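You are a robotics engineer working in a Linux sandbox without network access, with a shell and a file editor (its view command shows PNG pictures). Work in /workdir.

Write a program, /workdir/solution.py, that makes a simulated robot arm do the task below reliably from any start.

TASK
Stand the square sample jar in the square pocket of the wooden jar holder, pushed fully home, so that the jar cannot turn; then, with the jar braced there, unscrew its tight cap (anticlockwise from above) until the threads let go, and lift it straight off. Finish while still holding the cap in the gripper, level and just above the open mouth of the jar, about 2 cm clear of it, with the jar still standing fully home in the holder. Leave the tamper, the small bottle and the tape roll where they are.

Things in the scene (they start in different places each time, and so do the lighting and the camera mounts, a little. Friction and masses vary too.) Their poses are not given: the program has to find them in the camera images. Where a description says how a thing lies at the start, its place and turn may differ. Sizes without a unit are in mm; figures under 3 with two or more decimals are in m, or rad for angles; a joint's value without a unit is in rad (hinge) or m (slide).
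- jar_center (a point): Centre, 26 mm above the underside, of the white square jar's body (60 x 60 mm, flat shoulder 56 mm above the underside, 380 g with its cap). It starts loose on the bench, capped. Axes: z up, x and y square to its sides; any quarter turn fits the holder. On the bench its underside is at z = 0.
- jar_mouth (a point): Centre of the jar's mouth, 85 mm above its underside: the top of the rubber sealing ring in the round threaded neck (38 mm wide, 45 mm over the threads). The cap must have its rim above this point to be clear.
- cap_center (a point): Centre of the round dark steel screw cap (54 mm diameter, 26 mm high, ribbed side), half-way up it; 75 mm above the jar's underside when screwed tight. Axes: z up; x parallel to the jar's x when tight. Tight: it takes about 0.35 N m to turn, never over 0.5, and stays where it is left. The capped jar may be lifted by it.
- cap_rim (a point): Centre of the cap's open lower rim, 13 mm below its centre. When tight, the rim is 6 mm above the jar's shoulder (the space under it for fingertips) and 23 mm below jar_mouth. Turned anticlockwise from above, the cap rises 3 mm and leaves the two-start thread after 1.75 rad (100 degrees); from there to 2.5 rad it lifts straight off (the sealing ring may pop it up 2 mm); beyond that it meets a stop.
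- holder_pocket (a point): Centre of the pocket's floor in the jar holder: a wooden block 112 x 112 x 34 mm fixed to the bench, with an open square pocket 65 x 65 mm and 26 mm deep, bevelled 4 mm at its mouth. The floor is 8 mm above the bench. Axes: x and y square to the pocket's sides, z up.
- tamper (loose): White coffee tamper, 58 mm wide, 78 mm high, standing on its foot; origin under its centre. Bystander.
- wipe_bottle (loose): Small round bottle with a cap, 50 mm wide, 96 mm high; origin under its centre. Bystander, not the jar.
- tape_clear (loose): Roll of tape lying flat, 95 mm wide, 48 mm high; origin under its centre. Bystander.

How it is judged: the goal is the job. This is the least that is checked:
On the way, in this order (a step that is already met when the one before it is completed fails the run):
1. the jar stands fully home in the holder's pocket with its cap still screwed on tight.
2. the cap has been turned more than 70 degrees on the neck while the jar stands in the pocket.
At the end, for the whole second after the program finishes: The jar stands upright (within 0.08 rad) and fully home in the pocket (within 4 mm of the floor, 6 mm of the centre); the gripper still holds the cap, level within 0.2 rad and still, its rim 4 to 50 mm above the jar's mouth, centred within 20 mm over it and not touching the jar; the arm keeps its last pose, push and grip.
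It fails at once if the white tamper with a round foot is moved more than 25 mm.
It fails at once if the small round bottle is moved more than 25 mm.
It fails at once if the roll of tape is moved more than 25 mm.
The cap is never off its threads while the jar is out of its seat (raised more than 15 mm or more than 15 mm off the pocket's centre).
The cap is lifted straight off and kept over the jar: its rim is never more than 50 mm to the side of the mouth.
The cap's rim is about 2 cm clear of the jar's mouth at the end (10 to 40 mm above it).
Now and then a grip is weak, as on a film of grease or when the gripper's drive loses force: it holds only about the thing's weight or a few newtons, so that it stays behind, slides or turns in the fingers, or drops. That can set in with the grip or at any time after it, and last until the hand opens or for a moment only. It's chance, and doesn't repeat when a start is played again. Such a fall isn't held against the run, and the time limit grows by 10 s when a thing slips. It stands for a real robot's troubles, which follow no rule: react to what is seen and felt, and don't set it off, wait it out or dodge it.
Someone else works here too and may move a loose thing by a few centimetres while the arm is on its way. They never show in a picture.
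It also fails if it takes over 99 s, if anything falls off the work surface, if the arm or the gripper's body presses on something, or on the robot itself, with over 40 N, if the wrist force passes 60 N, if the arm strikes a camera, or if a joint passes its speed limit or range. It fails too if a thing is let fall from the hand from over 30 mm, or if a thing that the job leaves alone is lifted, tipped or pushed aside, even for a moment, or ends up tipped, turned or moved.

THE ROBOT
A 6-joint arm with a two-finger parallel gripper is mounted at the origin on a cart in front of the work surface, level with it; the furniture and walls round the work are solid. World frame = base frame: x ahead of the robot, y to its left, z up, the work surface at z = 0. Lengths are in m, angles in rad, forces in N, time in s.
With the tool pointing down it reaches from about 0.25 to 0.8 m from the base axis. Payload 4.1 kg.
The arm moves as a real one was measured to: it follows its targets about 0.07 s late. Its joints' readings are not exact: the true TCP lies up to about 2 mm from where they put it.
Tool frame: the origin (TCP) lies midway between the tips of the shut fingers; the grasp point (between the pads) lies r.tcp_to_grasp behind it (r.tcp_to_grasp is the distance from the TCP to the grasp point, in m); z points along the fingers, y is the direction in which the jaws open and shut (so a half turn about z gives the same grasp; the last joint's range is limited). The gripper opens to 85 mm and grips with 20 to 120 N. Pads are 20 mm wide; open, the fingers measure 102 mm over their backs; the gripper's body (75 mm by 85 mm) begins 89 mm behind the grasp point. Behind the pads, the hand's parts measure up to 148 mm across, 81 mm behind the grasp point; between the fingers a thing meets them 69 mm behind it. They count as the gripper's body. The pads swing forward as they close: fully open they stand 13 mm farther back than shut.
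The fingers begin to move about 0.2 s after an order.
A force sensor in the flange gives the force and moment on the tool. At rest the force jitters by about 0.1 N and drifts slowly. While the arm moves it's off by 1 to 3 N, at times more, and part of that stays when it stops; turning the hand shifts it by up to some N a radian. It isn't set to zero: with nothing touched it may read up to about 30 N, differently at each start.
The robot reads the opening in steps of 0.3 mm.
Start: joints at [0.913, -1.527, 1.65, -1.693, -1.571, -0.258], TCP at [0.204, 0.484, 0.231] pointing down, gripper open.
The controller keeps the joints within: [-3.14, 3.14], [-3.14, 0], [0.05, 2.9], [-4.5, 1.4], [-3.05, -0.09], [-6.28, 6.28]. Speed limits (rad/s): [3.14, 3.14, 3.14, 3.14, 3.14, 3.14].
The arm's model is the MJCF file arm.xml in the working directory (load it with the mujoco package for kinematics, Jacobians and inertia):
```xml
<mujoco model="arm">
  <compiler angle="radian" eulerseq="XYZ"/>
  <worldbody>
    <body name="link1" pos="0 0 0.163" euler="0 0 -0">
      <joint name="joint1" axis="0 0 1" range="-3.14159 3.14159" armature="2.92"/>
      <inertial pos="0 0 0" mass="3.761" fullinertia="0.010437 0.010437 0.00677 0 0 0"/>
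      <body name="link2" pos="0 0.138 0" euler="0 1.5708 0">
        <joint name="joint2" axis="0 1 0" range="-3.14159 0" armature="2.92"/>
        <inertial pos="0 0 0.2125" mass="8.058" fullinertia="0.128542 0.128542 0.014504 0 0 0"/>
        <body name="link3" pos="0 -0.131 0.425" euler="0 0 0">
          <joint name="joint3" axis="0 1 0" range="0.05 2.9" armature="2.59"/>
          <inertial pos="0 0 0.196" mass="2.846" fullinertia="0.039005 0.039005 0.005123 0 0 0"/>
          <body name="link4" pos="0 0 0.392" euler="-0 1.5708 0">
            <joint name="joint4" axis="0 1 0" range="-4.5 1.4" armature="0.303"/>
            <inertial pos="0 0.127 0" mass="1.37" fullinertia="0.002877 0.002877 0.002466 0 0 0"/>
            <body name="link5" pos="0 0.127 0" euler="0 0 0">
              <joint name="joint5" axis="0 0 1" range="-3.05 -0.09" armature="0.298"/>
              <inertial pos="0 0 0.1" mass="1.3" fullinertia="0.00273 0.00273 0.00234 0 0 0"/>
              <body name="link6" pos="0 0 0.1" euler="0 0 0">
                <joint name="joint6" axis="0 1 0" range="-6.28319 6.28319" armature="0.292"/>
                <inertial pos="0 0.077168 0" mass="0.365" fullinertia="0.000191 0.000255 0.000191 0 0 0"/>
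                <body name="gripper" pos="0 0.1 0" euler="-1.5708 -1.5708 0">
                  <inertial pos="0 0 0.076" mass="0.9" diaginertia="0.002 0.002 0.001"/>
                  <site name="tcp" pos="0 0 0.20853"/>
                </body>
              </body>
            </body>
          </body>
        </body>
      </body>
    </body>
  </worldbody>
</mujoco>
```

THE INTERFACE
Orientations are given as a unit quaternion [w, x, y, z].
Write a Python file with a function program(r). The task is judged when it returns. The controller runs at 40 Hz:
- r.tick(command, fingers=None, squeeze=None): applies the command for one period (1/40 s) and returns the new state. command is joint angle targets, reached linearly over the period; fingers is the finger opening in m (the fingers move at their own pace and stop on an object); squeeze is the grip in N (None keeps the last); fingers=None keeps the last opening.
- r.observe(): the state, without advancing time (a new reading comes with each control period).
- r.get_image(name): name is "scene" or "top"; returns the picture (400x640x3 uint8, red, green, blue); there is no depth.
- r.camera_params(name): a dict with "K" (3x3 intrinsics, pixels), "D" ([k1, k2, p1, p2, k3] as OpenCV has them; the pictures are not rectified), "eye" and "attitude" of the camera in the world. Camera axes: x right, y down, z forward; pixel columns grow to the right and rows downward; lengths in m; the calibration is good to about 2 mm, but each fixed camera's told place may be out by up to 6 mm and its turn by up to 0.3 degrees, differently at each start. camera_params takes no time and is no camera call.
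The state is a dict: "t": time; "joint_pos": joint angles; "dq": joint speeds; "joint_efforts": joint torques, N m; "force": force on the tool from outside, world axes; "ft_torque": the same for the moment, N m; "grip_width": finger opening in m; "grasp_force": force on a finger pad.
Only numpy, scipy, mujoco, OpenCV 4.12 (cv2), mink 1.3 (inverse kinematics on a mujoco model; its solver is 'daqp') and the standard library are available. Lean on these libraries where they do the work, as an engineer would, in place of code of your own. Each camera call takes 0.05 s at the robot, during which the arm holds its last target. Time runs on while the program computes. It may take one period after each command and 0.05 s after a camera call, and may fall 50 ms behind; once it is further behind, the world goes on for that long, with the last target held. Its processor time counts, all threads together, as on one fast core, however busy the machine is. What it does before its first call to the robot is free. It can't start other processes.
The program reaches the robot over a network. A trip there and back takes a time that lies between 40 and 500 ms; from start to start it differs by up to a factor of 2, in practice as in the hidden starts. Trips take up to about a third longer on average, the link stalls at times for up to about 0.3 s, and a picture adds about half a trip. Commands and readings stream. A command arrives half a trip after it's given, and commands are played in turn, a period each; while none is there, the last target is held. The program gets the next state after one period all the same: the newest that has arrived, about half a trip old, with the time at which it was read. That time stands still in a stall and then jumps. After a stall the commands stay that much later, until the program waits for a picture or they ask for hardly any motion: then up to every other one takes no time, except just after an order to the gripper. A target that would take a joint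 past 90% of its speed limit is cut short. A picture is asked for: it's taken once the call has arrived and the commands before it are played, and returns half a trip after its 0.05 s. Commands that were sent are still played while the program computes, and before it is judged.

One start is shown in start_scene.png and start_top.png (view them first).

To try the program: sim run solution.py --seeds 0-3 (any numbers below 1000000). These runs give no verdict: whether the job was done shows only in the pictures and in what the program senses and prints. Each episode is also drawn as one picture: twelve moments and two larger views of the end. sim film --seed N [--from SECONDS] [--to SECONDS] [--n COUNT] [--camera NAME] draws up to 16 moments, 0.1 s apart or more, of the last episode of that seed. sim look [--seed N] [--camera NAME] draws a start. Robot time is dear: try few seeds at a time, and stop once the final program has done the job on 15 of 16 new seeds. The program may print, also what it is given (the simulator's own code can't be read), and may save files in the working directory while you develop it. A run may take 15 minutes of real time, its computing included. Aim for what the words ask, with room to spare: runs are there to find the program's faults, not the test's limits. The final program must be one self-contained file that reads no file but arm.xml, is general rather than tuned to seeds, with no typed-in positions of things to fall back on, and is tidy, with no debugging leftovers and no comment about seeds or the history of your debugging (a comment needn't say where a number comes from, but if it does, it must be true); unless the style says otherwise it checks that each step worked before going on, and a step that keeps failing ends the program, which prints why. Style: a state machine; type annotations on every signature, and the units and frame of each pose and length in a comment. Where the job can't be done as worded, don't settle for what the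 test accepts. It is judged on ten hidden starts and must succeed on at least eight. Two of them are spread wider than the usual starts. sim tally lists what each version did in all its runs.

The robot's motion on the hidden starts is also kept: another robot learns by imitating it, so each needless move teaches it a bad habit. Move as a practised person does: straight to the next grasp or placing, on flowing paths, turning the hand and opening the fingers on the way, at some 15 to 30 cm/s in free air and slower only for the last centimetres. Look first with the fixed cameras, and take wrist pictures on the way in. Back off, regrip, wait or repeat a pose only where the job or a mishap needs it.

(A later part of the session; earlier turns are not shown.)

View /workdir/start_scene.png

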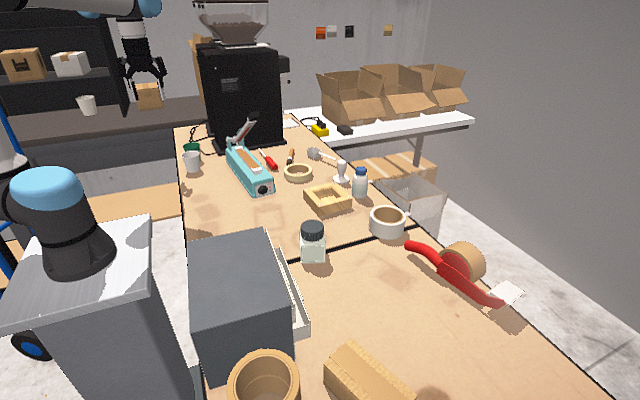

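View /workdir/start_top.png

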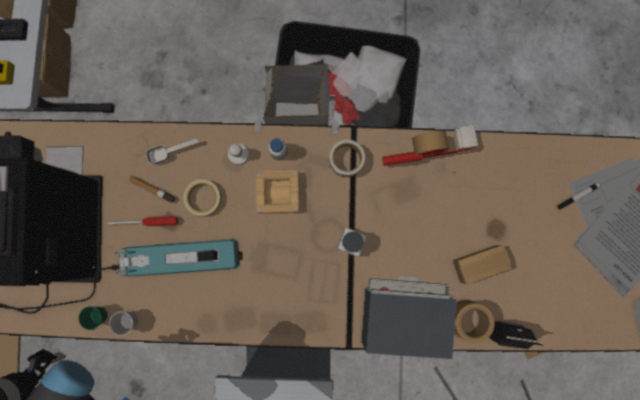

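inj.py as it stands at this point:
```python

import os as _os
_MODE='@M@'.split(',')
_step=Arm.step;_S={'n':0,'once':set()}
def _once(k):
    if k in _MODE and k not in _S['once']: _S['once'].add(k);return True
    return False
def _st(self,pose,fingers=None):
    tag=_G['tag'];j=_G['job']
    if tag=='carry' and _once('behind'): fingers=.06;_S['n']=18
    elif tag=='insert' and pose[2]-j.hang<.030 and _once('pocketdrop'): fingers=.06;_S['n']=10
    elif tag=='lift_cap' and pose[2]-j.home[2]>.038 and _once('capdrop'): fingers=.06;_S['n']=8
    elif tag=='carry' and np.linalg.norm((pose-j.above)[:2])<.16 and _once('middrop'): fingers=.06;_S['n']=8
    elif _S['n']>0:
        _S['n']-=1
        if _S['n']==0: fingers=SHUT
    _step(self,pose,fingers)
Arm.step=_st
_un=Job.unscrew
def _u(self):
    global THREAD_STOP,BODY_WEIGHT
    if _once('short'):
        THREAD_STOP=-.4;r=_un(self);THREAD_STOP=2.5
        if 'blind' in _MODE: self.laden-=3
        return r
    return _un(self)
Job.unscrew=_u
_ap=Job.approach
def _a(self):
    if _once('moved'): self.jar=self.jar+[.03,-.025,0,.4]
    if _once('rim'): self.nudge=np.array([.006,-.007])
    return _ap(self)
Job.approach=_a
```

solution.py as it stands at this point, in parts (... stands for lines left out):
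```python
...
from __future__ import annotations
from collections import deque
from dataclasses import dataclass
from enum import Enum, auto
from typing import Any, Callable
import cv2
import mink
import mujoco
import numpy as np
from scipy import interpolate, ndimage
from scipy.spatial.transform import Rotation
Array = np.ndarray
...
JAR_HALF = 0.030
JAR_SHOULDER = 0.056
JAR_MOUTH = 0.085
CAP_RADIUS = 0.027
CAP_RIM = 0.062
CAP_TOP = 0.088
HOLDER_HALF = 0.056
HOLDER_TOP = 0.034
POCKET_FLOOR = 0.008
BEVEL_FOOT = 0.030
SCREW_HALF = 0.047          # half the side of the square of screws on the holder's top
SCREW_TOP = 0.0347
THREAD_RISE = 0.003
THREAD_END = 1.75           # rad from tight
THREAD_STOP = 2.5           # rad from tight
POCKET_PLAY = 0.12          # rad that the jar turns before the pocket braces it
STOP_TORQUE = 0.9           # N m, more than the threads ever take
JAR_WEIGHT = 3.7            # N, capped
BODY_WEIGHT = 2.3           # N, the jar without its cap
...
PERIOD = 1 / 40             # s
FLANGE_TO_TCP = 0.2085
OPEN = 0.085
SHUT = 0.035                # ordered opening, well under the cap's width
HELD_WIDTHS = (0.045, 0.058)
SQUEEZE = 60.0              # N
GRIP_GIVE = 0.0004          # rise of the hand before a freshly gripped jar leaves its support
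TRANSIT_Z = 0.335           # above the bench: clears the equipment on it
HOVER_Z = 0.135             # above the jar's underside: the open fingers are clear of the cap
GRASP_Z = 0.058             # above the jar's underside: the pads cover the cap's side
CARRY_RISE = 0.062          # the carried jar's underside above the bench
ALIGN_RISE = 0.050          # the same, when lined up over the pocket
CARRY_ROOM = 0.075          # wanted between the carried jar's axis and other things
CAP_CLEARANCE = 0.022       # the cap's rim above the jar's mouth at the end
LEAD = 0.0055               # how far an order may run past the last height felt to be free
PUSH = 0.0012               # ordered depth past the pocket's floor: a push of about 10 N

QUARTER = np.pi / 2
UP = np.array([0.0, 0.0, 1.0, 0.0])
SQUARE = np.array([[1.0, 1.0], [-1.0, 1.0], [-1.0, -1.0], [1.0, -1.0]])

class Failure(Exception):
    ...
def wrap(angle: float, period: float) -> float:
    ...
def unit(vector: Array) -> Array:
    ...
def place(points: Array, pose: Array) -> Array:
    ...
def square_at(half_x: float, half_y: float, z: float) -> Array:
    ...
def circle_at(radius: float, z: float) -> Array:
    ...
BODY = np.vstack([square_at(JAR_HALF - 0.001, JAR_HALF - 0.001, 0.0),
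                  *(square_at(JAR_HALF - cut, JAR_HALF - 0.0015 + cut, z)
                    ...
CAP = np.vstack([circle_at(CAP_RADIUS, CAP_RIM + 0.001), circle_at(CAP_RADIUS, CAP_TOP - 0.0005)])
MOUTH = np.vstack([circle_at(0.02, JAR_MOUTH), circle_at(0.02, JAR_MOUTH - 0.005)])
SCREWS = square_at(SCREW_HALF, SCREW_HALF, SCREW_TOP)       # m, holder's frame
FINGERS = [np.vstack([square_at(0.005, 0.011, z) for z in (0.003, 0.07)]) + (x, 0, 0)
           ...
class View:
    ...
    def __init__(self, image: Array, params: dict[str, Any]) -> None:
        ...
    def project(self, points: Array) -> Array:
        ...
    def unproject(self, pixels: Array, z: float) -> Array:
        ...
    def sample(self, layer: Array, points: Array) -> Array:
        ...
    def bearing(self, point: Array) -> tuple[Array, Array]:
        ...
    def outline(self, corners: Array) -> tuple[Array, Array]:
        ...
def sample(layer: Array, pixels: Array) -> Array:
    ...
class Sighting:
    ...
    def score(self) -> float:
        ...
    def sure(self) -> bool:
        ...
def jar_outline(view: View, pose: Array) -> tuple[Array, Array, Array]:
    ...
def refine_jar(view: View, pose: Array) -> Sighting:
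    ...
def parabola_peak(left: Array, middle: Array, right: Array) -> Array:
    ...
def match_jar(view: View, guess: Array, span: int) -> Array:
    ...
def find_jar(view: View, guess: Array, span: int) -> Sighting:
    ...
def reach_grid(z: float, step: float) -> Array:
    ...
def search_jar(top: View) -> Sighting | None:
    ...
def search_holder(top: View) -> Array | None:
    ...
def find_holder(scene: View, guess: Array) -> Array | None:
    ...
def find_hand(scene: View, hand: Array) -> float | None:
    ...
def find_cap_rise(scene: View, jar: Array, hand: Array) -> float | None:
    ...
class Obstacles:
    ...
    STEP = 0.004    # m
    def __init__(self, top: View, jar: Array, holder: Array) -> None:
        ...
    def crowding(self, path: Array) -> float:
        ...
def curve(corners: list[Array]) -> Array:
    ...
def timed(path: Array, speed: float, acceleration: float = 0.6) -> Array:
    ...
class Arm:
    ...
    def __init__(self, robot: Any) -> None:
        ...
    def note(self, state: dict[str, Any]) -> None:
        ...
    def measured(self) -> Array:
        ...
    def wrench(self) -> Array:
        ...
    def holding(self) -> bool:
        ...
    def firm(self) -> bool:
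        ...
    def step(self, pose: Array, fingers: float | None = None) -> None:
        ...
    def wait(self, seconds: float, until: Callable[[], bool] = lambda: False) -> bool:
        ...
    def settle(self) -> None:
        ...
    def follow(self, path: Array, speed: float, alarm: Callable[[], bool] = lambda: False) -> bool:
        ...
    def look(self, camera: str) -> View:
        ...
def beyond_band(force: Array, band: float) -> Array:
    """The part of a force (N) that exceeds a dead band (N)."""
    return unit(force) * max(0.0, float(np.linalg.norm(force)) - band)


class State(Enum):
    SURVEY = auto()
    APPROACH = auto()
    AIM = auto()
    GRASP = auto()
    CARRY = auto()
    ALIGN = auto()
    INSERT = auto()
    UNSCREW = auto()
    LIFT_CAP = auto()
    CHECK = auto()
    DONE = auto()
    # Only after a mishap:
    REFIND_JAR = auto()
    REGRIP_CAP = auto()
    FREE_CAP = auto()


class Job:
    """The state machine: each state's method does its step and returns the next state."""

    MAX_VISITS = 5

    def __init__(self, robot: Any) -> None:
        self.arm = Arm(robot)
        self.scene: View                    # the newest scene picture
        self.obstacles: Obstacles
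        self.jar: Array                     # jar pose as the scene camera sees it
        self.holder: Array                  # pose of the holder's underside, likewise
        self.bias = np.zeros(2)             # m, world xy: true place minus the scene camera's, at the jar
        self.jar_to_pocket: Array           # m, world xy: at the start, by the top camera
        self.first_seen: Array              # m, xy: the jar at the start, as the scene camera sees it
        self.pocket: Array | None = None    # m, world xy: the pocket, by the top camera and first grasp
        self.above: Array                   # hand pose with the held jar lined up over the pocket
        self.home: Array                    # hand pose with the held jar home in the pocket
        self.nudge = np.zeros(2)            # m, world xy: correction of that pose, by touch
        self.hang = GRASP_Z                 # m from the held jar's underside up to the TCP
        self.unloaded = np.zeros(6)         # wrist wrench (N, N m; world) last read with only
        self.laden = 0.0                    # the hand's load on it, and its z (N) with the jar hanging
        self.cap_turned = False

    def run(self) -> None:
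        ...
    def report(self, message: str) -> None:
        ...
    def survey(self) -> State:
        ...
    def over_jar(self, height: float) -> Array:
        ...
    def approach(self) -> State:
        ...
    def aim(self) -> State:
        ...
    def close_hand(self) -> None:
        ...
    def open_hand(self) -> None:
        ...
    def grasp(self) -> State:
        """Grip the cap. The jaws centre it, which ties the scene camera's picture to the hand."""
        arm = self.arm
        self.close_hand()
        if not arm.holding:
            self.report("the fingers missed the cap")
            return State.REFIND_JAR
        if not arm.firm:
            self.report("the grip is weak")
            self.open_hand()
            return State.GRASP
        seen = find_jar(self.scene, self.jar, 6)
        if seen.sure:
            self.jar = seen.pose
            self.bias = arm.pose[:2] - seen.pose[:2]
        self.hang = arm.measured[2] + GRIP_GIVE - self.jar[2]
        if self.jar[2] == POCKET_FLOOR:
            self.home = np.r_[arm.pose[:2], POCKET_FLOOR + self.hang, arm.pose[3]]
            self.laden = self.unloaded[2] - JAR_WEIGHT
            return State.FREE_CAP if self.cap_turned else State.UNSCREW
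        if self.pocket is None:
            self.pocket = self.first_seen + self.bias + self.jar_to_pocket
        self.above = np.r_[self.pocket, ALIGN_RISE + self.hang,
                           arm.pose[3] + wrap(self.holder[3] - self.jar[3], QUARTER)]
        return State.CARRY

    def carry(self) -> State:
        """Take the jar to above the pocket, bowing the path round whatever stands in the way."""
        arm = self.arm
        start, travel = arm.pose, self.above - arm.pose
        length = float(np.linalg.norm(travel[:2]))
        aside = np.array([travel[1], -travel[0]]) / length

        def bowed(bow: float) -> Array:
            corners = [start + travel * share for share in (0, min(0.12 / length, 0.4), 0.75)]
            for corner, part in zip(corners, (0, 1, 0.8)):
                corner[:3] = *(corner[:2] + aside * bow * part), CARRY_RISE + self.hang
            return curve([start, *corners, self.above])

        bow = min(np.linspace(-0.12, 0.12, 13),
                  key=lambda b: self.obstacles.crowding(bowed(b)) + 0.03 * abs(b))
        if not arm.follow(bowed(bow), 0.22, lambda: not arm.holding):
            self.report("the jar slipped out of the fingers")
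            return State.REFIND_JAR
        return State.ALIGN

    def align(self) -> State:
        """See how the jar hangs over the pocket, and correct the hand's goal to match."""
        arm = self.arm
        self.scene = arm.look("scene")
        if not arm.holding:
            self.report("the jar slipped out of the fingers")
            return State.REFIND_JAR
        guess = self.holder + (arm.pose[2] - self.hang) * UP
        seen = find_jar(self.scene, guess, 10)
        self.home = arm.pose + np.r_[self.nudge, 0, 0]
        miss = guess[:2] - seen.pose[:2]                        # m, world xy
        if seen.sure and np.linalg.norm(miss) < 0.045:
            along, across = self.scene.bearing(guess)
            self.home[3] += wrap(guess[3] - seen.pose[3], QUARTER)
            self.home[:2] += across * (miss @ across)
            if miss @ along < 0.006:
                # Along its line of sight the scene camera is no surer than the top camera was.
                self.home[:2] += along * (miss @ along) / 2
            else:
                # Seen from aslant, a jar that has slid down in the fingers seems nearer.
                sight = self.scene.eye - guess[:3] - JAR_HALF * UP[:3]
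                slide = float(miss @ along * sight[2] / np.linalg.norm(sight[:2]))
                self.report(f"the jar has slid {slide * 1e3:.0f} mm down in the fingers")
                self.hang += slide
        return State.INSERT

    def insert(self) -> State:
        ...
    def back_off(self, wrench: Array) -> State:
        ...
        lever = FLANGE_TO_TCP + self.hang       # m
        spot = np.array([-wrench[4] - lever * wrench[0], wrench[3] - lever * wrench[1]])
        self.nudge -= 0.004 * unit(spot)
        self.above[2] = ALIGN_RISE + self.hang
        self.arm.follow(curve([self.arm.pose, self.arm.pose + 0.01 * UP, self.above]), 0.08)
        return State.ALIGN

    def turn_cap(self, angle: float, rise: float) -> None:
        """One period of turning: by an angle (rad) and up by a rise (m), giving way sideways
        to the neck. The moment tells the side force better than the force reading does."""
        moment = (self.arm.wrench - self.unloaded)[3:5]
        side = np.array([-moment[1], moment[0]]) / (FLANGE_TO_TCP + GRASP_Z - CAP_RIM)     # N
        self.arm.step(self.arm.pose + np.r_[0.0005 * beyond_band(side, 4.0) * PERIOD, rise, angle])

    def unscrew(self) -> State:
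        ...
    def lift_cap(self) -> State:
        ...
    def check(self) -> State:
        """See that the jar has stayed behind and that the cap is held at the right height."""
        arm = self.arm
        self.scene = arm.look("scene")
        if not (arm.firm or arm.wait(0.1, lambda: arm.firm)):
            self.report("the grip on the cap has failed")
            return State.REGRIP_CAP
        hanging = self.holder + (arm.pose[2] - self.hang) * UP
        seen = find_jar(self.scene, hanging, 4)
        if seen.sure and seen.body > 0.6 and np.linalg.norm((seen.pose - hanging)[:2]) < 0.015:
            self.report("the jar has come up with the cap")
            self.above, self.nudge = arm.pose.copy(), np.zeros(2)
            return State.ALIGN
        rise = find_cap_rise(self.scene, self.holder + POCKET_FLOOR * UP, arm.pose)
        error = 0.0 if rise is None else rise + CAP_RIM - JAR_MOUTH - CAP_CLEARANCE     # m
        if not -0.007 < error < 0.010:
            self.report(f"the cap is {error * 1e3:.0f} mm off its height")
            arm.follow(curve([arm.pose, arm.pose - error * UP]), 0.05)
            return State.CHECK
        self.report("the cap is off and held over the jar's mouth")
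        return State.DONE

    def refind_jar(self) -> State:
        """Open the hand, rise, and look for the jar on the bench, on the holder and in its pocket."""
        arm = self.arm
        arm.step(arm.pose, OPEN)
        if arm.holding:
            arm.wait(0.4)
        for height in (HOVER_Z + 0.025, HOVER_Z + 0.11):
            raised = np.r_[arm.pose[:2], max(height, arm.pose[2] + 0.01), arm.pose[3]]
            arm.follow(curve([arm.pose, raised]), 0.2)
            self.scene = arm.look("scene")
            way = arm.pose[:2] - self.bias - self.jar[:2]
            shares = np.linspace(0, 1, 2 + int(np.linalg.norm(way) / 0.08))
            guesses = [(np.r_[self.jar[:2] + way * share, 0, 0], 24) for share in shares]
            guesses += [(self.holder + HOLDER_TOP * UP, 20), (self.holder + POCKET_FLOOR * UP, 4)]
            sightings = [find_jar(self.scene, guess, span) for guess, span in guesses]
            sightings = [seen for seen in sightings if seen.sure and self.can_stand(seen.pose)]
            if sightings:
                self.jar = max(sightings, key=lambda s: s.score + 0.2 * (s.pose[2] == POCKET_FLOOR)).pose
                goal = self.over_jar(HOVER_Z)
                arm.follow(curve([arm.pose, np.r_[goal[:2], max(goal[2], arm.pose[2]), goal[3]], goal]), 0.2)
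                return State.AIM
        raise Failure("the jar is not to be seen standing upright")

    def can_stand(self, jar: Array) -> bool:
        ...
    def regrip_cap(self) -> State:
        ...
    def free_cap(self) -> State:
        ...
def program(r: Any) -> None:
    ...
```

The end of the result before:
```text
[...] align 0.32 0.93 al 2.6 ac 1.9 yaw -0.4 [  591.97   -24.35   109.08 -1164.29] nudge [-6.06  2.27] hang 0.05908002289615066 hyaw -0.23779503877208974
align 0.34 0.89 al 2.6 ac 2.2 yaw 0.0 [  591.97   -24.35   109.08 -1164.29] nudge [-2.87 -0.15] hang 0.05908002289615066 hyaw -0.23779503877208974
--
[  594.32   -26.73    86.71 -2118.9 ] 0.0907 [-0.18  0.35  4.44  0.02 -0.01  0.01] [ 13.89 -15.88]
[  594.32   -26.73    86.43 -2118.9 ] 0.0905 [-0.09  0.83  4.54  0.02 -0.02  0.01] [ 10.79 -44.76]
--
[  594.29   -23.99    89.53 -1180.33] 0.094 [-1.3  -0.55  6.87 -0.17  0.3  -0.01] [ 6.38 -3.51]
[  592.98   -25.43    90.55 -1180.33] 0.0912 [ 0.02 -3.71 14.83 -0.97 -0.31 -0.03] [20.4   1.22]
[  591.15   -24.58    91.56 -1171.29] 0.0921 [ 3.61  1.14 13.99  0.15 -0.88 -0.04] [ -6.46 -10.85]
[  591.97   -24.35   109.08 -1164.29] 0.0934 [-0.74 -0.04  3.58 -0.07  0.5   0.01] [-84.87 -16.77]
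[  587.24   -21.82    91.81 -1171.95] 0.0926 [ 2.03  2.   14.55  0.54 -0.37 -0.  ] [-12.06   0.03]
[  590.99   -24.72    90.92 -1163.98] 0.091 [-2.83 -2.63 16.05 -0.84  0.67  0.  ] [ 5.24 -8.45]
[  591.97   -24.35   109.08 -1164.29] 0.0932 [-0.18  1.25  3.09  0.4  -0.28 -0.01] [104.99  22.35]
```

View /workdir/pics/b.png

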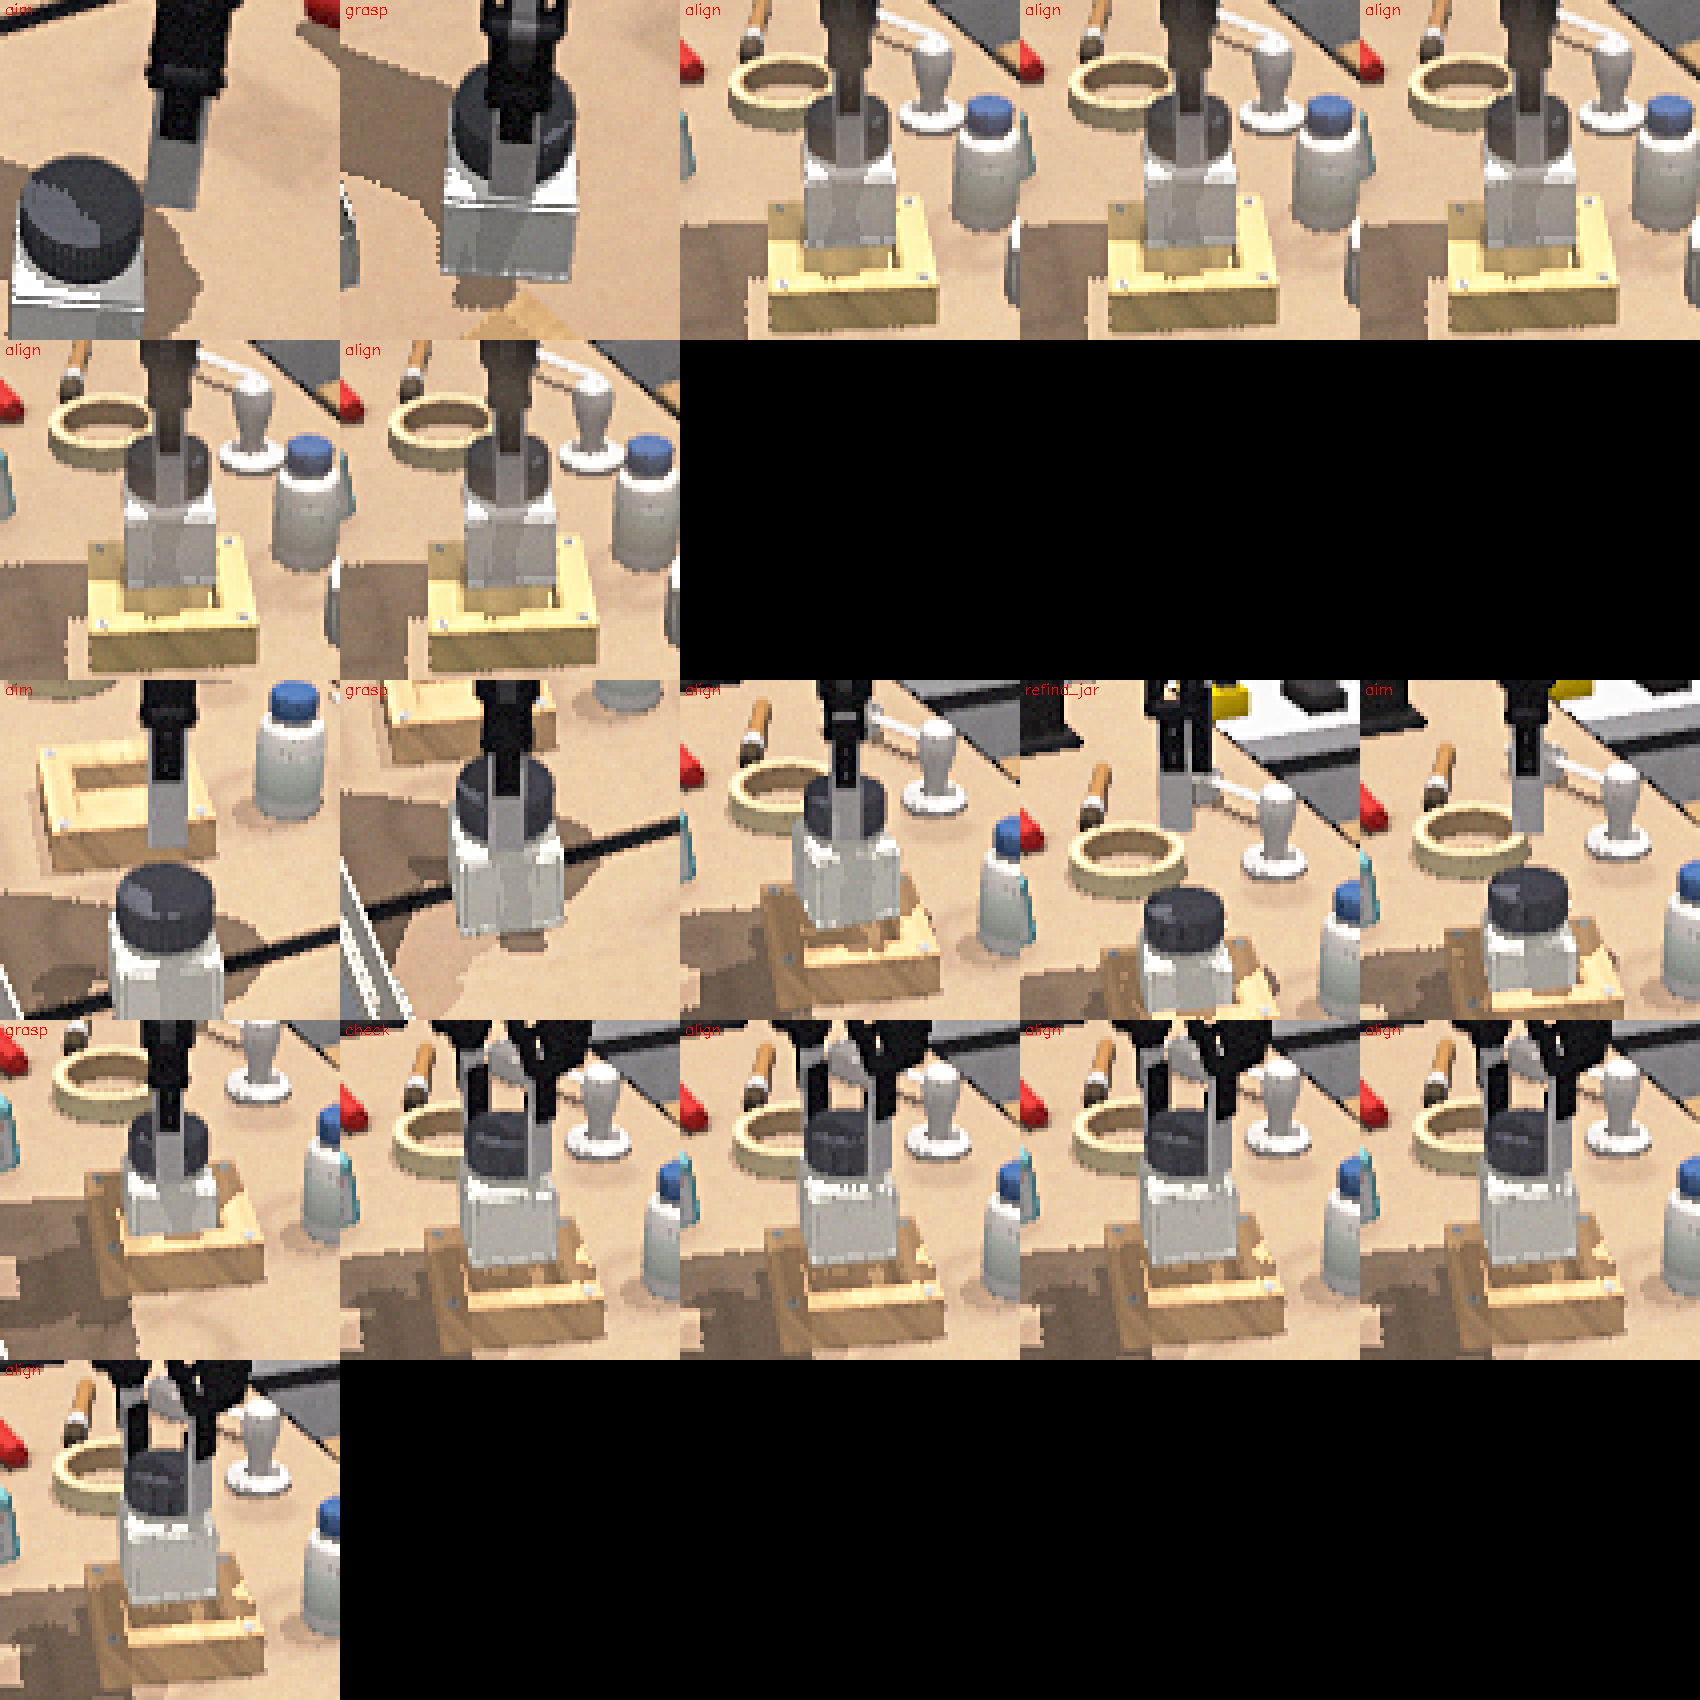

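```bash
cd /workdir; cat > t7.py <<'E'
import pickle,glob,sys,itertools
from solution import *
np.set_printoptions(precision=2,suppress=True,linewidth=220)
for a in sys.argv[1:]:
    log,pics=pickle.load(open(glob.glob(f'data/r_{a}*')[0],'rb'))
    L=[l for l in log if l[0]=='insert'];tp=-9;c=0
    for l in L:
        w=np.r_[l[3]['force'],l[3]['ft_torque']]
        if l[3]['t']-tp>.45: w0=w;print('--',l[3]['t']);c=0
        tp=l[3]['t'];w=w-w0
        if w[2]>2:
            if c in(0,2,4,8,16,30,50,70,90): print(c,l[2][:3]*1e3,l[2][3].round(3),w,np.array([-w[4]-.2675*w[0],w[3]-.2675*w[1]])/w[2]*1e3)
            c+=1
E
python t7.py 23200.939 23221.706 22624.863
```

```text
-- 12.7833
0 [592.4  -65.37  93.04] -1.926 [-0.47  0.65  3.56  0.1   0.18 -0.02] [-16.61 -20.55]
2 [592.49 -65.37  92.85] -1.926 [-1.24  1.27  7.99  0.25  0.46 -0.02] [-15.69 -11.04]
4 [592.71 -65.44  92.68] -1.926 [-2.66  1.01 12.6   0.27  0.78 -0.02] [-5.81  0.23]
8 [592.92 -65.51  91.83] -1.926 [-3.53  1.28 15.15  0.36  1.05 -0.02] [-6.81  1.02]
16 [593.01 -65.53  90.74] -1.926 [-4.01  1.49 17.54  0.43  1.27 -0.02] [-11.15   1.96]
30 [593.19 -65.57  90.68] -1.926 [-2.42  1.12 16.92  0.3   0.72 -0.02] [-4.47 -0.23]
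50 [592.95 -65.33  90.8 ] -1.926 [ 1.62  0.88 16.69  0.26 -0.34 -0.04] [-5.66  1.21]
70 [592.66 -65.07  91.6 ] -1.926 [ 3.83  1.26 14.72  0.25 -0.97 -0.02] [-3.81 -5.88]
90 [592.75 -65.03  92.26] -1.926 [ 1.72  0.67 13.52 -0.   -0.58 -0.  ] [  8.65 -13.36]
-- 17.2583
0 [590.51 -61.71  92.87] -1.924 [-0.74  1.08  4.65  0.06  0.13  0.01] [ 15.75 -48.83]
2 [590.77 -61.79  92.52] -1.924 [-2.65  1.21 11.43  0.18  0.65 -0.01] [  4.97 -12.44]
4 [590.87 -61.82  92.37] -1.924 [-3.59  1.31 13.95  0.27  0.84  0.  ] [ 8.42 -5.83]
8 [590.98 -61.85  92.07] -1.924 [-3.93  1.59 14.45  0.26  0.91 -0.  ] [ 10.02 -11.18]
16 [591.1  -61.88  90.61] -1.924 [-4.27  1.46 17.47  0.35  1.14 -0.02] [-0.07 -2.23]
30 [591.12 -61.87  90.75] -1.924 [-3.89  1.55 16.43  0.29  0.88 -0.01] [10.01 -7.89]
50 [590.44 -61.63  90.23] -1.924 [-3.53  1.94 16.91  0.24  0.78  0.01] [ 10.04 -16.56]
70 [589.69 -61.29  90.89] -1.924 [-2.97  1.54 15.13  0.18  0.66  0.  ] [  8.71 -15.63]
90 [589.14 -61.05  91.37] -1.924 [-2.6   1.17 13.26  0.    0.59 -0.  ] [  7.86 -23.37]
-- 21.8
0 [589.11 -58.32  92.96] -1.937 [-0.8   0.76  3.1   0.03  0.08  0.01] [ 44.28 -57.73]
2 [589.27 -58.37  92.63] -1.937 [-1.53  1.03  7.33  0.08  0.28  0.  ] [ 17.12 -26.38]
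4 [589.44 -58.42  92.39] -1.937 [-2.8   1.29 11.8   0.2   0.66  0.  ] [  7.69 -12.49]
8 [589.61 -58.46  91.91] -1.937 [-4.26  1.37 15.1   0.34  1.   -0.01] [ 9.61 -2.  ]
16 [589.69 -58.47  90.6 ] -1.937 [-3.94  1.63 16.81  0.33  0.98 -0.02] [ 4.38 -6.22]
30 [589.74 -58.49  90.6 ] -1.937 [-3.82  1.69 16.13  0.29  1.03 -0.  ] [-0.17 -9.67]
50 [589.14 -58.29  90.54] -1.937 [-3.08  1.83 15.71  0.24  0.91 -0.02] [ -5.47 -15.53]
70 [588.38 -58.    90.85] -1.937 [-2.79  1.34 15.5   0.19  0.81 -0.02] [ -4.18 -10.95]
90 [587.86 -57.78  91.22] -1.937 [-2.89  1.07 14.17  0.07  0.79 -0.02] [ -1.14 -15.55]
-- 26.35
0 [590.57 -54.54  92.95] -1.936 [-1.35  0.24  3.22  0.02  0.08 -0.  ] [ 86.02 -14.18]
2 [590.79 -54.6   92.7 ] -1.936 [-2.77  1.07 10.57  0.18  0.65  0.02] [ 8.48 -9.87]
4 [590.98 -54.66  92.53] -1.936 [-3.74  1.14 13.41  0.26  0.87  0.03] [ 9.48 -3.19]
8 [591.12 -54.7   91.85] -1.936 [-4.24  0.97 14.48  0.28  0.95  0.04] [12.49  1.38]
16 [591.21 -54.74  90.67] -1.936 [-4.73  1.43 17.32  0.3   1.14  0.05] [ 7.26 -4.65]
30 [591.32 -54.79  90.67] -1.936 [-3.37  0.59 17.39  0.16  0.72  0.04] [10.52  0.34]
50 [590.84 -54.87  90.84] -1.936 [ 0.58 -1.99 16.61 -0.51 -0.28  0.03] [7.47 1.07]
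70 [590.44 -54.88  91.57] -1.936 [ 1.56 -2.79 15.04 -0.74 -0.69  0.01] [18.12  0.7 ]
90 [590.46 -54.95  92.16] -1.936 [ 1.29 -1.25 13.51 -0.46 -0.58  0.01] [17.16 -9.71]
-- 30.8917
0 [586.68 -53.33  92.94] -1.936 [ 0.13 -0.23  2.8   0.07  0.13 -0.02] [-60.04  47.12]
2 [586.84 -53.47  92.61] -1.936 [-1.39 -0.85  9.06 -0.06  0.54  0.01] [-18.16  19.12]
4 [587.03 -53.57  92.38] -1.936 [-2.03 -1.32 11.54 -0.17  0.65  0.02] [-9.54 15.63]
8 [587.29 -53.86  91.6 ] -1.936 [-2.81 -2.49 14.8  -0.48  0.81  0.02] [-3.87 12.41]
16 [587.37 -53.96  90.66] -1.936 [-3.24 -2.97 16.16 -0.54  0.97  0.02] [-6.67 15.85]
30 [587.39 -54.03  90.34] -1.936 [-3.7  -2.68 16.69 -0.55  1.08  0.03] [-5.37 10.18]
50 [587.18 -54.31  90.8 ] -1.936 [-1.66 -3.49 15.09 -0.64  0.5  -0.  ] [-3.97 19.65]
70 [586.59 -54.91  91.19] -1.936 [ 2.4  -2.48 12.03 -0.4  -0.52 -0.05] [-10.31  22.06]
90 [586.27 -55.23  91.2 ] -1.936 [ 2.43 -0.49  9.2   0.18 -0.62 -0.07] [-3.06 33.5 ]
-- 9.9083
0 [594.05 -26.66  90.67] -2.119 [-0.18  0.35  4.44  0.02 -0.01  0.01] [ 13.89 -15.88]
-- 21.35
0 [594.06 -23.97  94.03] -1.18 [-1.3  -0.55  6.87 -0.17  0.3  -0.01] [ 6.38 -3.51]
2 [594.3  -24.11  93.63] -1.18 [-2.01 -0.77 10.39 -0.26  0.47 -0.  ] [ 6.99 -5.35]
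4 [594.48 -24.25  93.18] -1.18 [-2.29 -1.39 12.27 -0.52  0.5  -0.01] [  9.47 -12.01]
8 [594.61 -24.43  92.43] -1.181 [-2.88 -2.35 13.59 -0.65  0.72  0.  ] [ 3.64 -1.79]
16 [594.66 -24.54  90.81] -1.181 [-3.54 -2.19 17.22 -0.77  1.09  0.01] [ -8.49 -10.64]
30 [594.63 -24.57  90.61] -1.181 [-3.57 -2.17 16.76 -0.77  1.14  0.01] [-10.89 -11.1 ]
50 [594.18 -25.1   91.06] -1.181 [-0.69 -3.31 15.27 -0.86  0.16 -0.01] [1.89 1.92]
70 [593.93 -25.59  91.26] -1.181 [ 0.3  -3.22 14.1  -0.92 -0.35 -0.02] [19.43 -3.86]
90 [593.71 -26.17  91.5 ] -1.181 [ 0.59 -2.97 13.31 -0.82 -0.3  -0.02] [10.34 -1.92]
-- 25.625
0 [590.09 -24.7   94.12] -1.171 [ 0.05  0.86  3.72  0.05 -0.04 -0.02] [  8.45 -48.68]
2 [590.57 -24.75  93.56] -1.171 [ 1.7   1.5   9.59  0.19 -0.31 -0.01] [-15.31 -22.13]
4 [590.83 -24.79  93.24] -1.171 [ 2.3   1.28 11.1   0.19 -0.62 -0.02] [  0.22 -13.97]
8 [591.18 -24.87  92.52] -1.171 [ 2.93  0.77 13.15  0.17 -0.84 -0.02] [ 3.9  -2.74]
16 [591.47 -24.94  90.84] -1.171 [ 3.78  1.19 16.24  0.15 -1.04 -0.04] [  1.98 -10.19]
30 [591.38 -24.85  92.37] -1.171 [ 3.59  0.99 13.03  0.17 -0.85 -0.03] [-8.66 -7.18]
50 [591.94 -24.79  92.47] -1.171 [ 2.55  0.33 12.73 -0.06 -0.64 -0.01] [ -3.27 -11.89]
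70 [592.46 -24.75  92.35] -1.171 [ 1.67 -0.67 11.44 -0.33 -0.39  0.  ] [ -5.4  -12.91]
90 [592.83 -24.81  92.2 ] -1.171 [ 1.18 -1.17 10.84 -0.35 -0.28  0.02] [-2.98 -3.63]
-- 29.625
0 [587.84 -21.51  94.48] -1.172 [-1.21 -0.38  3.13 -0.13  0.32 -0.01] [-0.19 -8.29]
2 [588.11 -21.69  94.05] -1.172 [-2.67 -0.77 11.86 -0.24  0.76 -0.  ] [-3.36 -2.6 ]
4 [588.26 -21.77  93.76] -1.172 [-2.88 -0.59 12.28 -0.2   0.85 -0.  ] [-6.37 -3.13]
8 [588.37 -21.82  92.89] -1.172 [-3.17 -1.09 14.67 -0.21  1.    0.02] [-10.29   5.88]
16 [588.52 -21.91  91.04] -1.172 [-4.06 -1.28 18.36 -0.24  1.27  0.02] [-9.94  5.53]
30 [588.35 -21.91  92.4 ] -1.172 [-2.58 -0.71 15.69 -0.08  0.84  0.02] [-9.48  7.2 ]
50 [588.04 -21.86  92.51] -1.172 [ 0.66  0.9  15.07  0.44 -0.11  0.  ] [-4.77 13.13]
70 [587.96 -21.84  92.55] -1.172 [ 1.79  1.54 15.26  0.54 -0.34  0.01] [-8.83  8.15]
90 [588.01 -21.75  92.7 ] -1.172 [ 1.38  1.4  14.51  0.47 -0.21 -0.  ] [-10.57   6.84]
-- 33.5833
0 [591.36 -24.05  94.33] -1.164 [-1.04  0.04  3.47 -0.08  0.21 -0.01] [ 19.88 -26.46]
2 [591.6  -24.2   93.72] -1.164 [-1.85 -0.87  8.82 -0.2   0.44  0.01] [5.95 4.09]
4 [591.83 -24.39  93.14] -1.164 [-2.33 -1.69 11.6  -0.52  0.5   0.01] [10.65 -5.93]
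8 [591.97 -24.54  92.61] -1.164 [-2.19 -2.58 13.5  -0.66  0.61  0.02] [-1.59  2.37]
16 [592.06 -24.7   90.61] -1.164 [-3.64 -2.97 16.62 -0.81  1.03  0.03] [-3.57 -0.99]
30 [591.96 -24.76  91.97] -1.164 [-2.19 -2.24 13.89 -0.7   0.66  0.02] [-5.29 -7.43]
50 [591.62 -25.3   91.82] -1.164 [-0.41 -2.63 14.31 -0.84  0.11 -0.01] [-0.23 -9.55]
70 [591.42 -25.8   91.82] -1.164 [ 0.79 -2.99 13.87 -0.86 -0.11  0.  ] [-7.22 -4.45]
90 [591.38 -26.15  91.86] -1.164 [ 0.84 -2.46 12.66 -0.68 -0.13  0.01] [-7.75 -1.58]
-- 11.3333
0 [580.05 -31.72  96.79] -1.325 [-1.68 -0.65  3.01 -0.1   0.52  0.01] [-24.22  23.03]
2 [580.15 -31.93  95.96] -1.325 [-3.95 -2.17 11.77 -0.58  1.08  0.01] [-1.95  0.34]
4 [580.39 -32.17  95.26] -1.325 [-4.46 -2.07 14.46 -0.59  1.28  0.03] [-6.16 -2.58]
8 [580.47 -32.24  94.63] -1.325 [-5.13 -2.78 15.72 -0.62  1.43  0.04] [-3.4   8.11]
16 [580.54 -32.29  94.36] -1.325 [-5.2  -2.83 16.34 -0.63  1.5   0.04] [-6.88  7.98]
30 [580.27 -32.41  94.68] -1.325 [-4.72 -2.69 15.59 -0.62  1.31  0.02] [-2.84  6.68]
```

```bash
cd /workdir; cat > inj2.py <<'E'

def _u(self):
    arm=self.arm;c=self.home+.012*UP
    arm.follow(curve([arm.pose,c]),.04);arm.settle();c0=arm.measured
    def probe(d,sig,v,lim):
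        w0=arm.wrench;P=[]
        for i in range(200):
            arm.step(arm.pose+d*v/40);P.append(((arm.measured-c0)@d,sig(arm.wrench-w0)))
            if P[-1][1]>lim or (arm.pose-c)@d>v*2.2:break
        arm.follow(curve([arm.pose,c]),.05);arm.settle()
        P=np.array(P);return P[np.flatnonzero(P[:,1]<lim/2)[-1],0]
    e=np.zeros(2);gaps=[]
    for k in range(2):
        a=self.holder[3]+k*QUARTER;u=np.array([np.cos(a),np.sin(a),0,0])
        x=[probe(u*s,lambda w:(w[4]*u[0]-w[3]*u[1])*s,.005,.2) for s in(1,-1)]
        e+=u[:2]*(x[0]-x[1])/2;gaps.append(round(sum(x)*1e3,1))
    true=c[:2]+e
    al,ac=self.scene.bearing(self.holder);A=np.array([al,ac])*1e3
    gs=self.holder+(self.above[2]-self._hang)*UP;s=find_jar(self.scene,gs,10)
    P1=self.above[:2];P2=P1+(gs-s.pose)[:2]
    c[:2]=true;arm.follow(curve([arm.pose,c]),.05);arm.settle();c0=arm.measured
    y=[probe(np.array([0,0,0,s_]),lambda w:-w[5]*s_,.1,.05) for s_ in(-1,1)]
    ty=c[3]+(y[1]-y[0])/2
    print('TRUTH P1',(A@(P1-true)).round(1),'P2',(A@(P2-true)).round(1),'gaps',gaps,'floor',round((self.hang-self._hang)*1e3,1),'yaw kin',np.degrees(self.above[3]-ty).round(1),'pic',np.degrees(self.above[3]+wrap(gs[3]-s.pose[3],QUARTER)-ty).round(1),'play',np.degrees(y).round(1))
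    if BEVEL:
        for off in(.0035,.005,.0065):
            top=np.r_[true,.038+self.hang,ty];arm.follow(curve([arm.pose,np.r_[arm.pose[:2],top[2:]]]),.05);arm.follow(curve([arm.pose,top+u*off]),.05);arm.settle();w0=arm.wrench;z=0
            while arm.wrench[2]-w0[2]<8 and arm.pose[2]>.024+self.hang:
                arm.step(arm.pose-UP*.004/40)
                if arm.wrench[2]-w0[2]<2:z=arm.measured[2]-self.hang
            arm.wait(.6);print('bevel',off,round(z*1e3,1),(arm.wrench-w0).round(1),u)
    return State.DONE
Job.unscrew=_u
_al=Job.align
def _a(self): self._hang=self.hang;return _al(self)
Job.align=_a
E
(cat solution.py inj2.py; echo BEVEL=True; cat wrap.py) > devb.py; (cat solution.py inj2.py; echo BEVEL=False; cat wrap.py) > dev.py; sim run devb.py --seeds 12 > o1 & sim run dev.py --seeds 13-19 > o2; wait; cat o1 o2 | grep -v -e drawn -e peaks -e data/
```

```text
seed 12: ran (44.83 s, 0.33 s of it while the program computed)
  printed:
    TRUTH P1 [-0.   0.6] P2 [1.4 0.6] gaps [np.float64(4.5), np.float64(5.0)] floor -0.3 yaw kin -2.0 pic -0.5 play [1.6 2.6]
    bevel 0.0035 34.0 [-2.2 -2.7 15.2 -0.7  0.8  0. ] [0.31780461 0.94815623 0.         0.        ]
    bevel 0.005 34.0 [-3.4 -2.7 15.7 -0.6  0.9  0. ] [0.31780461 0.94815623 0.         0.        ]
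    bevel 0.0065 34.0 [-3.4 -2.2 15.1 -0.6  1.   0. ] [0.31780461 0.94815623 0.         0.        ]
1 run
seed 13: ran (28.57 s, 0.3 s of it while the program computed)
  printed:
    TRUTH P1 [ 0.7 -0.4] P2 [3.1 0.1] gaps [np.float64(4.9), np.float64(5.0)] floor 0.2 yaw kin 1.0 pic 0.8 play [4.3 2.6]
seed 14: ran (32.91 s, 0.23 s of it while the program computed)
  printed:
    TRUTH P1 [-0. -2.] P2 [2.6 0.7] gaps [np.float64(4.9), np.float64(4.8)] floor 0.1 yaw kin 0.8 pic 1.4 play [4.9 2.1]
seed 15: ran (29.3 s, 0.25 s of it while the program computed)
  printed:
    TRUTH P1 [ 1.  -0.7] P2 [ 3.  -0.2] gaps [np.float64(5.0), np.float64(4.9)] floor 0.1 yaw kin 1.7 pic 1.1 play [5.1 2.8]
seed 16: ran (27.61 s, 0.28 s of it while the program computed)
  printed:
    TRUTH P1 [-0.  -0.6] P2 [ 1.7 -0.9] gaps [np.float64(3.4), np.float64(5.1)] floor -0.5 yaw kin -1.3 pic 1.2 play [5.2 2.8]
seed 17: ran (34.4 s, 0.28 s of it while the program computed)
  printed:
    TRUTH P1 [0.6 0.5] P2 [ 1.1 -0.1] gaps [np.float64(4.0), np.float64(5.0)] floor -0.2 yaw kin 0.0 pic 1.6 play [4.9 1.8]
seed 18: ran (31.67 s, 0.28 s of it while the program computed)
  printed:
    TRUTH P1 [-0.4 -0. ] P2 [ 1.4 -0.1] gaps [np.float64(4.7), np.float64(5.1)] floor -0.3 yaw kin 1.4 pic 1.5 play [5.5 2.4]
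seed 19: ran (30.5 s, 0.28 s of it while the program computed)
  printed:
    TRUTH P1 [-0.2 -0.6] P2 [ 3.7 -0.3] gaps [np.float64(4.3), np.float64(4.1)] floor -0.1 yaw kin 1.3 pic 0.8 play [4.8 3.3]
7 run
```

```bash
cd /workdir; python - <<'E'
s=open('solution.py').read()
def rep(a,b):
    global s
    assert s.count(a)==1,(a,s.count(a)); s=s.replace(a,b)
rep("BEVEL_FOOT = 0.030\n","")
rep("LEAD = 0.0055 ","HELD_NEARER = 0.002         # how much too near the scene camera's fit puts a held jar\nHOP = 0.004                 # step of the search for the pocket by touch\nLEAD = 0.0055 ")
rep('''        self.above: Array                   # hand pose with the held jar lined up over the pocket
''','')
rep('''        self.nudge = np.zeros(2)            # m, world xy: correction of that pose, by touch
''','''        self.free_height = ALIGN_RISE       # m: the held jar's underside surely gets this low untouched
        self.tries: list[Array] | None = None   # m, world xy: where else to feel for the pocket
        self.rim_force = np.zeros(3)        # N, world: what the pocket's rim last did to the jar
''')
rep('''        self.unloaded = np.zeros(6)         # wrist wrench (N, N m; world) last read with only
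        self.laden = 0.0                    # the hand's load on it, and its z (N) with the jar hanging
''','''        self.unloaded = np.zeros(6)         # N and N m, world: wrist reading with nothing touched
        self.laden = 0.0                    # N: upward wrist reading with the capped jar hanging
''')
rep("    MAX_VISITS = 5\n","    MAX_VISITS = 10\n")
rep("    REFIND_JAR = auto()\n","    REFIND_JAR = auto()\n    HOP = auto()\n")
a=s.index("        seen = find_jar(self.scene, self.jar, 6)");b=s.index("        length = float(np.linalg.norm(travel")
s=s[:a]+'''        self.hang = arm.measured[2] + GRIP_GIVE - self.jar[2]
        if self.jar[2] == POCKET_FLOOR:
            self.home = np.r_[arm.pose[:2], POCKET_FLOOR + self.hang, arm.pose[3]]
            self.laden = self.unloaded[2] - JAR_WEIGHT
            return State.FREE_CAP if self.cap_turned else State.UNSCREW
        seen = find_jar(self.scene, self.jar, 6)
        if seen.sure:
            self.jar = seen.pose
            self.bias = arm.pose[:2] - seen.pose[:2]
            if self.pocket is None:
                self.pocket = self.first_seen + self.bias + self.jar_to_pocket
        return State.CARRY

    def carry(self) -> State:
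        """Take the jar to above the pocket, bowing the path round whatever stands in the way."""
        arm = self.arm
        start = arm.pose
        goal = np.r_[self.holder[:2] + self.bias if self.pocket is None else self.pocket,
                     ALIGN_RISE + self.hang, start[3] + wrap(self.holder[3] - self.jar[3], QUARTER)]
        travel = goal - start
'''+s[b:]
rep("return curve([start, *corners, self.above])","return curve([start, *corners, goal])")
a=s.index("        guess = self.holder + (arm.pose[2] - self.hang) * UP\n        seen = find_jar(self.scene, guess, 10)");b=s.index("    def turn_cap")
s=s[:a]+'''        self.home, self.tries, self.free_height = arm.pose.copy(), None, ALIGN_RISE
        guess = self.holder + (arm.pose[2] - self.hang) * UP
        seen = find_jar(self.scene, guess, 10)
        if not seen.sure or np.linalg.norm(guess[:2] - seen.pose[:2]) > 0.045:
            self.report("the held jar does not show clearly; going by touch")
            return State.INSERT
        along, across = self.scene.bearing(guess)
        by_scene = arm.pose[:2] + guess[:2] - seen.pose[:2] - along * HELD_NEARER    # m, world xy
        if self.pocket is None:
            self.pocket = by_scene
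        # Across the line of sight the two cameras are about as good, unless the jar has shifted
        # in the fingers. Along it the top camera is better, and a jar that seems nearer hangs lower.
        aside, nearer = (by_scene - self.pocket) @ across, (by_scene - self.pocket) @ along
        self.home[:2] = self.pocket + across * (aside / 2 if abs(aside) < 0.004 else aside)
        self.home[3] += wrap(guess[3] - seen.pose[3], QUARTER)
        if nearer > 0.003:
            sight = self.scene.eye - guess[:3] - JAR_HALF * UP[:3]
            slide = float(nearer * sight[2] / np.linalg.norm(sight[:2]))
            self.report(f"the jar has slid {slide * 1e3:.0f} mm down in the fingers")
            self.hang += slide
        self.free_height = HOLDER_TOP + 0.002
        return State.INSERT

    def insert(self) -> State:
        """Lower the jar into the pocket, giving way to its walls, and push it home. Readings
        come late, so the orders never run more than LEAD past the last height felt to be free."""
        arm = self.arm
        free, goal = arm.wrench, self.home.copy()
        self.laden = free[2]
        speed, force = np.zeros(4), np.zeros(3)
        touch = arm.pose[2] - self.hang     # m, height of the jar's underside when it last hung free
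        blocked = 0.0                       # s
        while force[2] < 8 and blocked < 1.5 and touch > POCKET_FLOOR - 0.005:
            if not arm.holding:
                self.report("the jar slipped out of the fingers")
                return State.REFIND_JAR
            under = arm.measured[2] - self.hang
            if force[2] < 4.5:
                touch, blocked = under, 0.0
                lowest = max(min(under, self.free_height) - LEAD, min(under, POCKET_FLOOR) - PUSH)
            else:
                blocked += PERIOD
                lowest = min(touch - PUSH, under - 0.0008)
            goal[:2] += 0.0005 * beyond_band(force[:2], 1.5) * PERIOD
            goal[2] = lowest + self.hang
            sink = 0.012 + 3 * max(arm.pose[2] - self.hang - self.free_height, 0)       # m/s
            limits = np.array([0.03, 0.03, min(sink, 0.045), 0.8])
            wanted = np.clip((goal - arm.pose) / (0.12, 0.12, 0.08, 0.12), -limits, limits)
            speed += 0.5 * (wanted - speed)
            arm.step(arm.pose + speed * PERIOD)
            force = (arm.wrench - free)[:3]
        if touch > HOLDER_TOP - 0.008:
            self.report("the jar has met the pocket's rim")
            arm.wait(0.15)
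            self.rim_force = (arm.wrench - free)[:3]
            self.hang += touch - HOLDER_TOP
            return State.HOP
        self.hang += touch - POCKET_FLOOR
        self.home = np.r_[arm.pose[:2], POCKET_FLOOR + self.hang, arm.pose[3]]
        if force[2] < 8 or not arm.firm or not -0.003 < self.hang - GRASP_Z < 0.008:
            self.report("the jar is in the pocket but the grip on its cap is poor")
            return State.REGRIP_CAP
        return State.REGRIP_CAP if self.cap_turned else State.UNSCREW

    def hop(self) -> State:
        """Lift the jar off the rim and move it a little, first the way that the rim pushed it."""
        arm = self.arm
        if self.tries is None:
            # Pressing down, the arm springs outward, which reads as a force toward its base.
            push = unit(self.rim_force[:2] + 0.25 * self.rim_force[2] * unit(arm.pose[:2]))
            steps = np.array([(x, y, 0) for x in (-1, 0, 1) for y in (-1, 0, 1) if x or y], float)
            steps = Rotation.from_euler("z", self.holder[3]).apply(steps)[:, :2]
            ranked = sorted(steps, key=lambda step: 2 * (step @ step) - unit(step) @ push)
            self.tries = [self.home[:2] + HOP * step for step in ranked]
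        if not self.tries:
            raise Failure("the jar does not go into the pocket")
        self.home[:2], self.free_height = self.tries.pop(0), HOLDER_TOP + 0.002
        raised = np.r_[self.home[:2], HOLDER_TOP + 0.003 + self.hang, self.home[3]]
        arm.follow(curve([arm.pose, np.r_[arm.pose[:2], raised[2:]], raised]), 0.05)
        arm.settle()
        return State.INSERT

'''+s[b:]
rep('''            self.above, self.nudge = arm.pose.copy(), np.zeros(2)
''','')
rep('''                goal = self.over_jar(HOVER_Z)
                arm.follow''','''                if self.jar[2] > 0 and self.pocket is not None:
                    self.bias = self.pocket - self.holder[:2]
                goal = self.over_jar(HOVER_Z)
                arm.follow''')
open('solution.py','w').write(s)
s=open('inj.py').read()
s=s.replace("np.linalg.norm((pose-j.above)[:2])<.16","np.linalg.norm(pose[:2]-j.pocket)<.16").replace("    if _once('rim'): self.nudge=np.array([.006,-.007])\n","")
s+='''
_al=Job.align
def _b(self):
    r=_al(self)
    if _once('rim'): self.home[:2]+=[.0038,-.001]
    if _once('rimy'): self.home[:2]+=[0,-.0045]
    if _once('rimx'): self.home[:2]+=[-.004,.0005]
    return r
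Job.align=_b
'''
open('inj.py','w').write(s)
E
t(){ (cat solution.py; sed "s/@M@/$1/" inj.py; cat wrap.py) > dev_$2.py; echo "== $1"; sim run dev_$2.py --seeds $2 | grep -v '1 run'; }
t rimy,capdrop 20 > o1 & t rim,capdrop 12 > o2 & t pocketdrop,short,blind 13 > o3 & t rimx,short 21 >o4; wait; cat o1 o2 o3 o4
```

```text
== rimy,capdrop
seed 20: ran (31.67 s, 0.42 s of it while the program computed)
  peaks (forces smoothed over 0.04 s; joint_speed as a share of its limit): {'wrist_N': 21.51, 'joint_speed': 0.45}
  printed:
     13.9 s: the jar has met the pocket's rim
     23.5 s: the grip on the cap has failed
     30.0 s: the cap is off and held over the jar's mouth
    data/r_23596.588.pkl survey@0.0 approach@1.3 aim@6.0 grasp@7.9 carry@9.3 align@11.8 insert@12.6 hop@14.0 insert@15.1 unscrew@18.8 lift_cap@21.1 check@22.6 regrip_cap@23.5 free_cap@27.0 lift_cap@27.9 check@29.2
seed 20 drawn, picture: /workdir/pics/film_50_20.png
== rim,capdrop
seed 12: ran (34.04 s, 0.37 s of it while the program computed)
  peaks (forces smoothed over 0.04 s; joint_speed as a share of its limit): {'wrist_N': 28.97, 'joint_speed': 0.45}
  printed:
     13.8 s: the jar has met the pocket's rim
     15.8 s: the jar has met the pocket's rim
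     25.6 s: the grip on the cap has failed
     32.4 s: the cap is off and held over the jar's mouth
    data/r_23594.438.pkl survey@0.0 approach@1.3 aim@6.0 grasp@7.9 carry@9.3 align@11.6 insert@12.4 hop@13.9 insert@15.0 hop@16.0 insert@17.1 unscrew@20.8 lift_cap@23.2 check@24.7 regrip_cap@25.6 free_cap@29.2 lift_cap@30.1 check@31.5
seed 12 drawn, picture: /workdir/pics/film_49_12.png
== pocketdrop,short,blind
seed 13: ran (34.1 s, 0.78 s of it while the program computed)
  peaks (forces smoothed over 0.04 s; joint_speed as a share of its limit): {'wrist_N': 14.41, 'joint_speed': 0.23}
  printed:
     11.5 s: the jar slipped out of the fingers
     20.9 s: the jar has come up with the cap
     32.6 s: the cap is off and held over the jar's mouth
    data/r_23610.065.pkl survey@0.0 approach@0.9 aim@4.9 grasp@6.5 carry@7.7 align@9.4 insert@9.9 refind_jar@11.5 aim@13.8 grasp@15.4 unscrew@16.5 lift_cap@18.9 check@20.3 align@20.9 insert@21.4 regrip_cap@25.3 free_cap@28.0 lift_cap@31.3 check@32.0
seed 13 drawn, picture: /workdir/pics/film_48_13.png
== rimx,short
seed 21: ran (28.72 s, 0.39 s of it while the program computed)
  peaks (forces smoothed over 0.04 s; joint_speed as a share of its limit): {'wrist_N': 16.58, 'joint_speed': 0.24}
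  printed:
     11.7 s: the jar has met the pocket's rim
     19.8 s: the jar comes up with the cap
     27.2 s: the cap is off and held over the jar's mouth
    data/r_23593.101.pkl survey@0.0 approach@0.9 aim@5.4 grasp@6.9 carry@8.1 align@10.0 insert@10.6 hop@11.9 insert@12.8 unscrew@15.7 lift_cap@18.1 regrip_cap@19.8 free_cap@22.8 lift_cap@25.9 check@26.7
seed 21 drawn, picture: /workdir/pics/film_51_21.png
```

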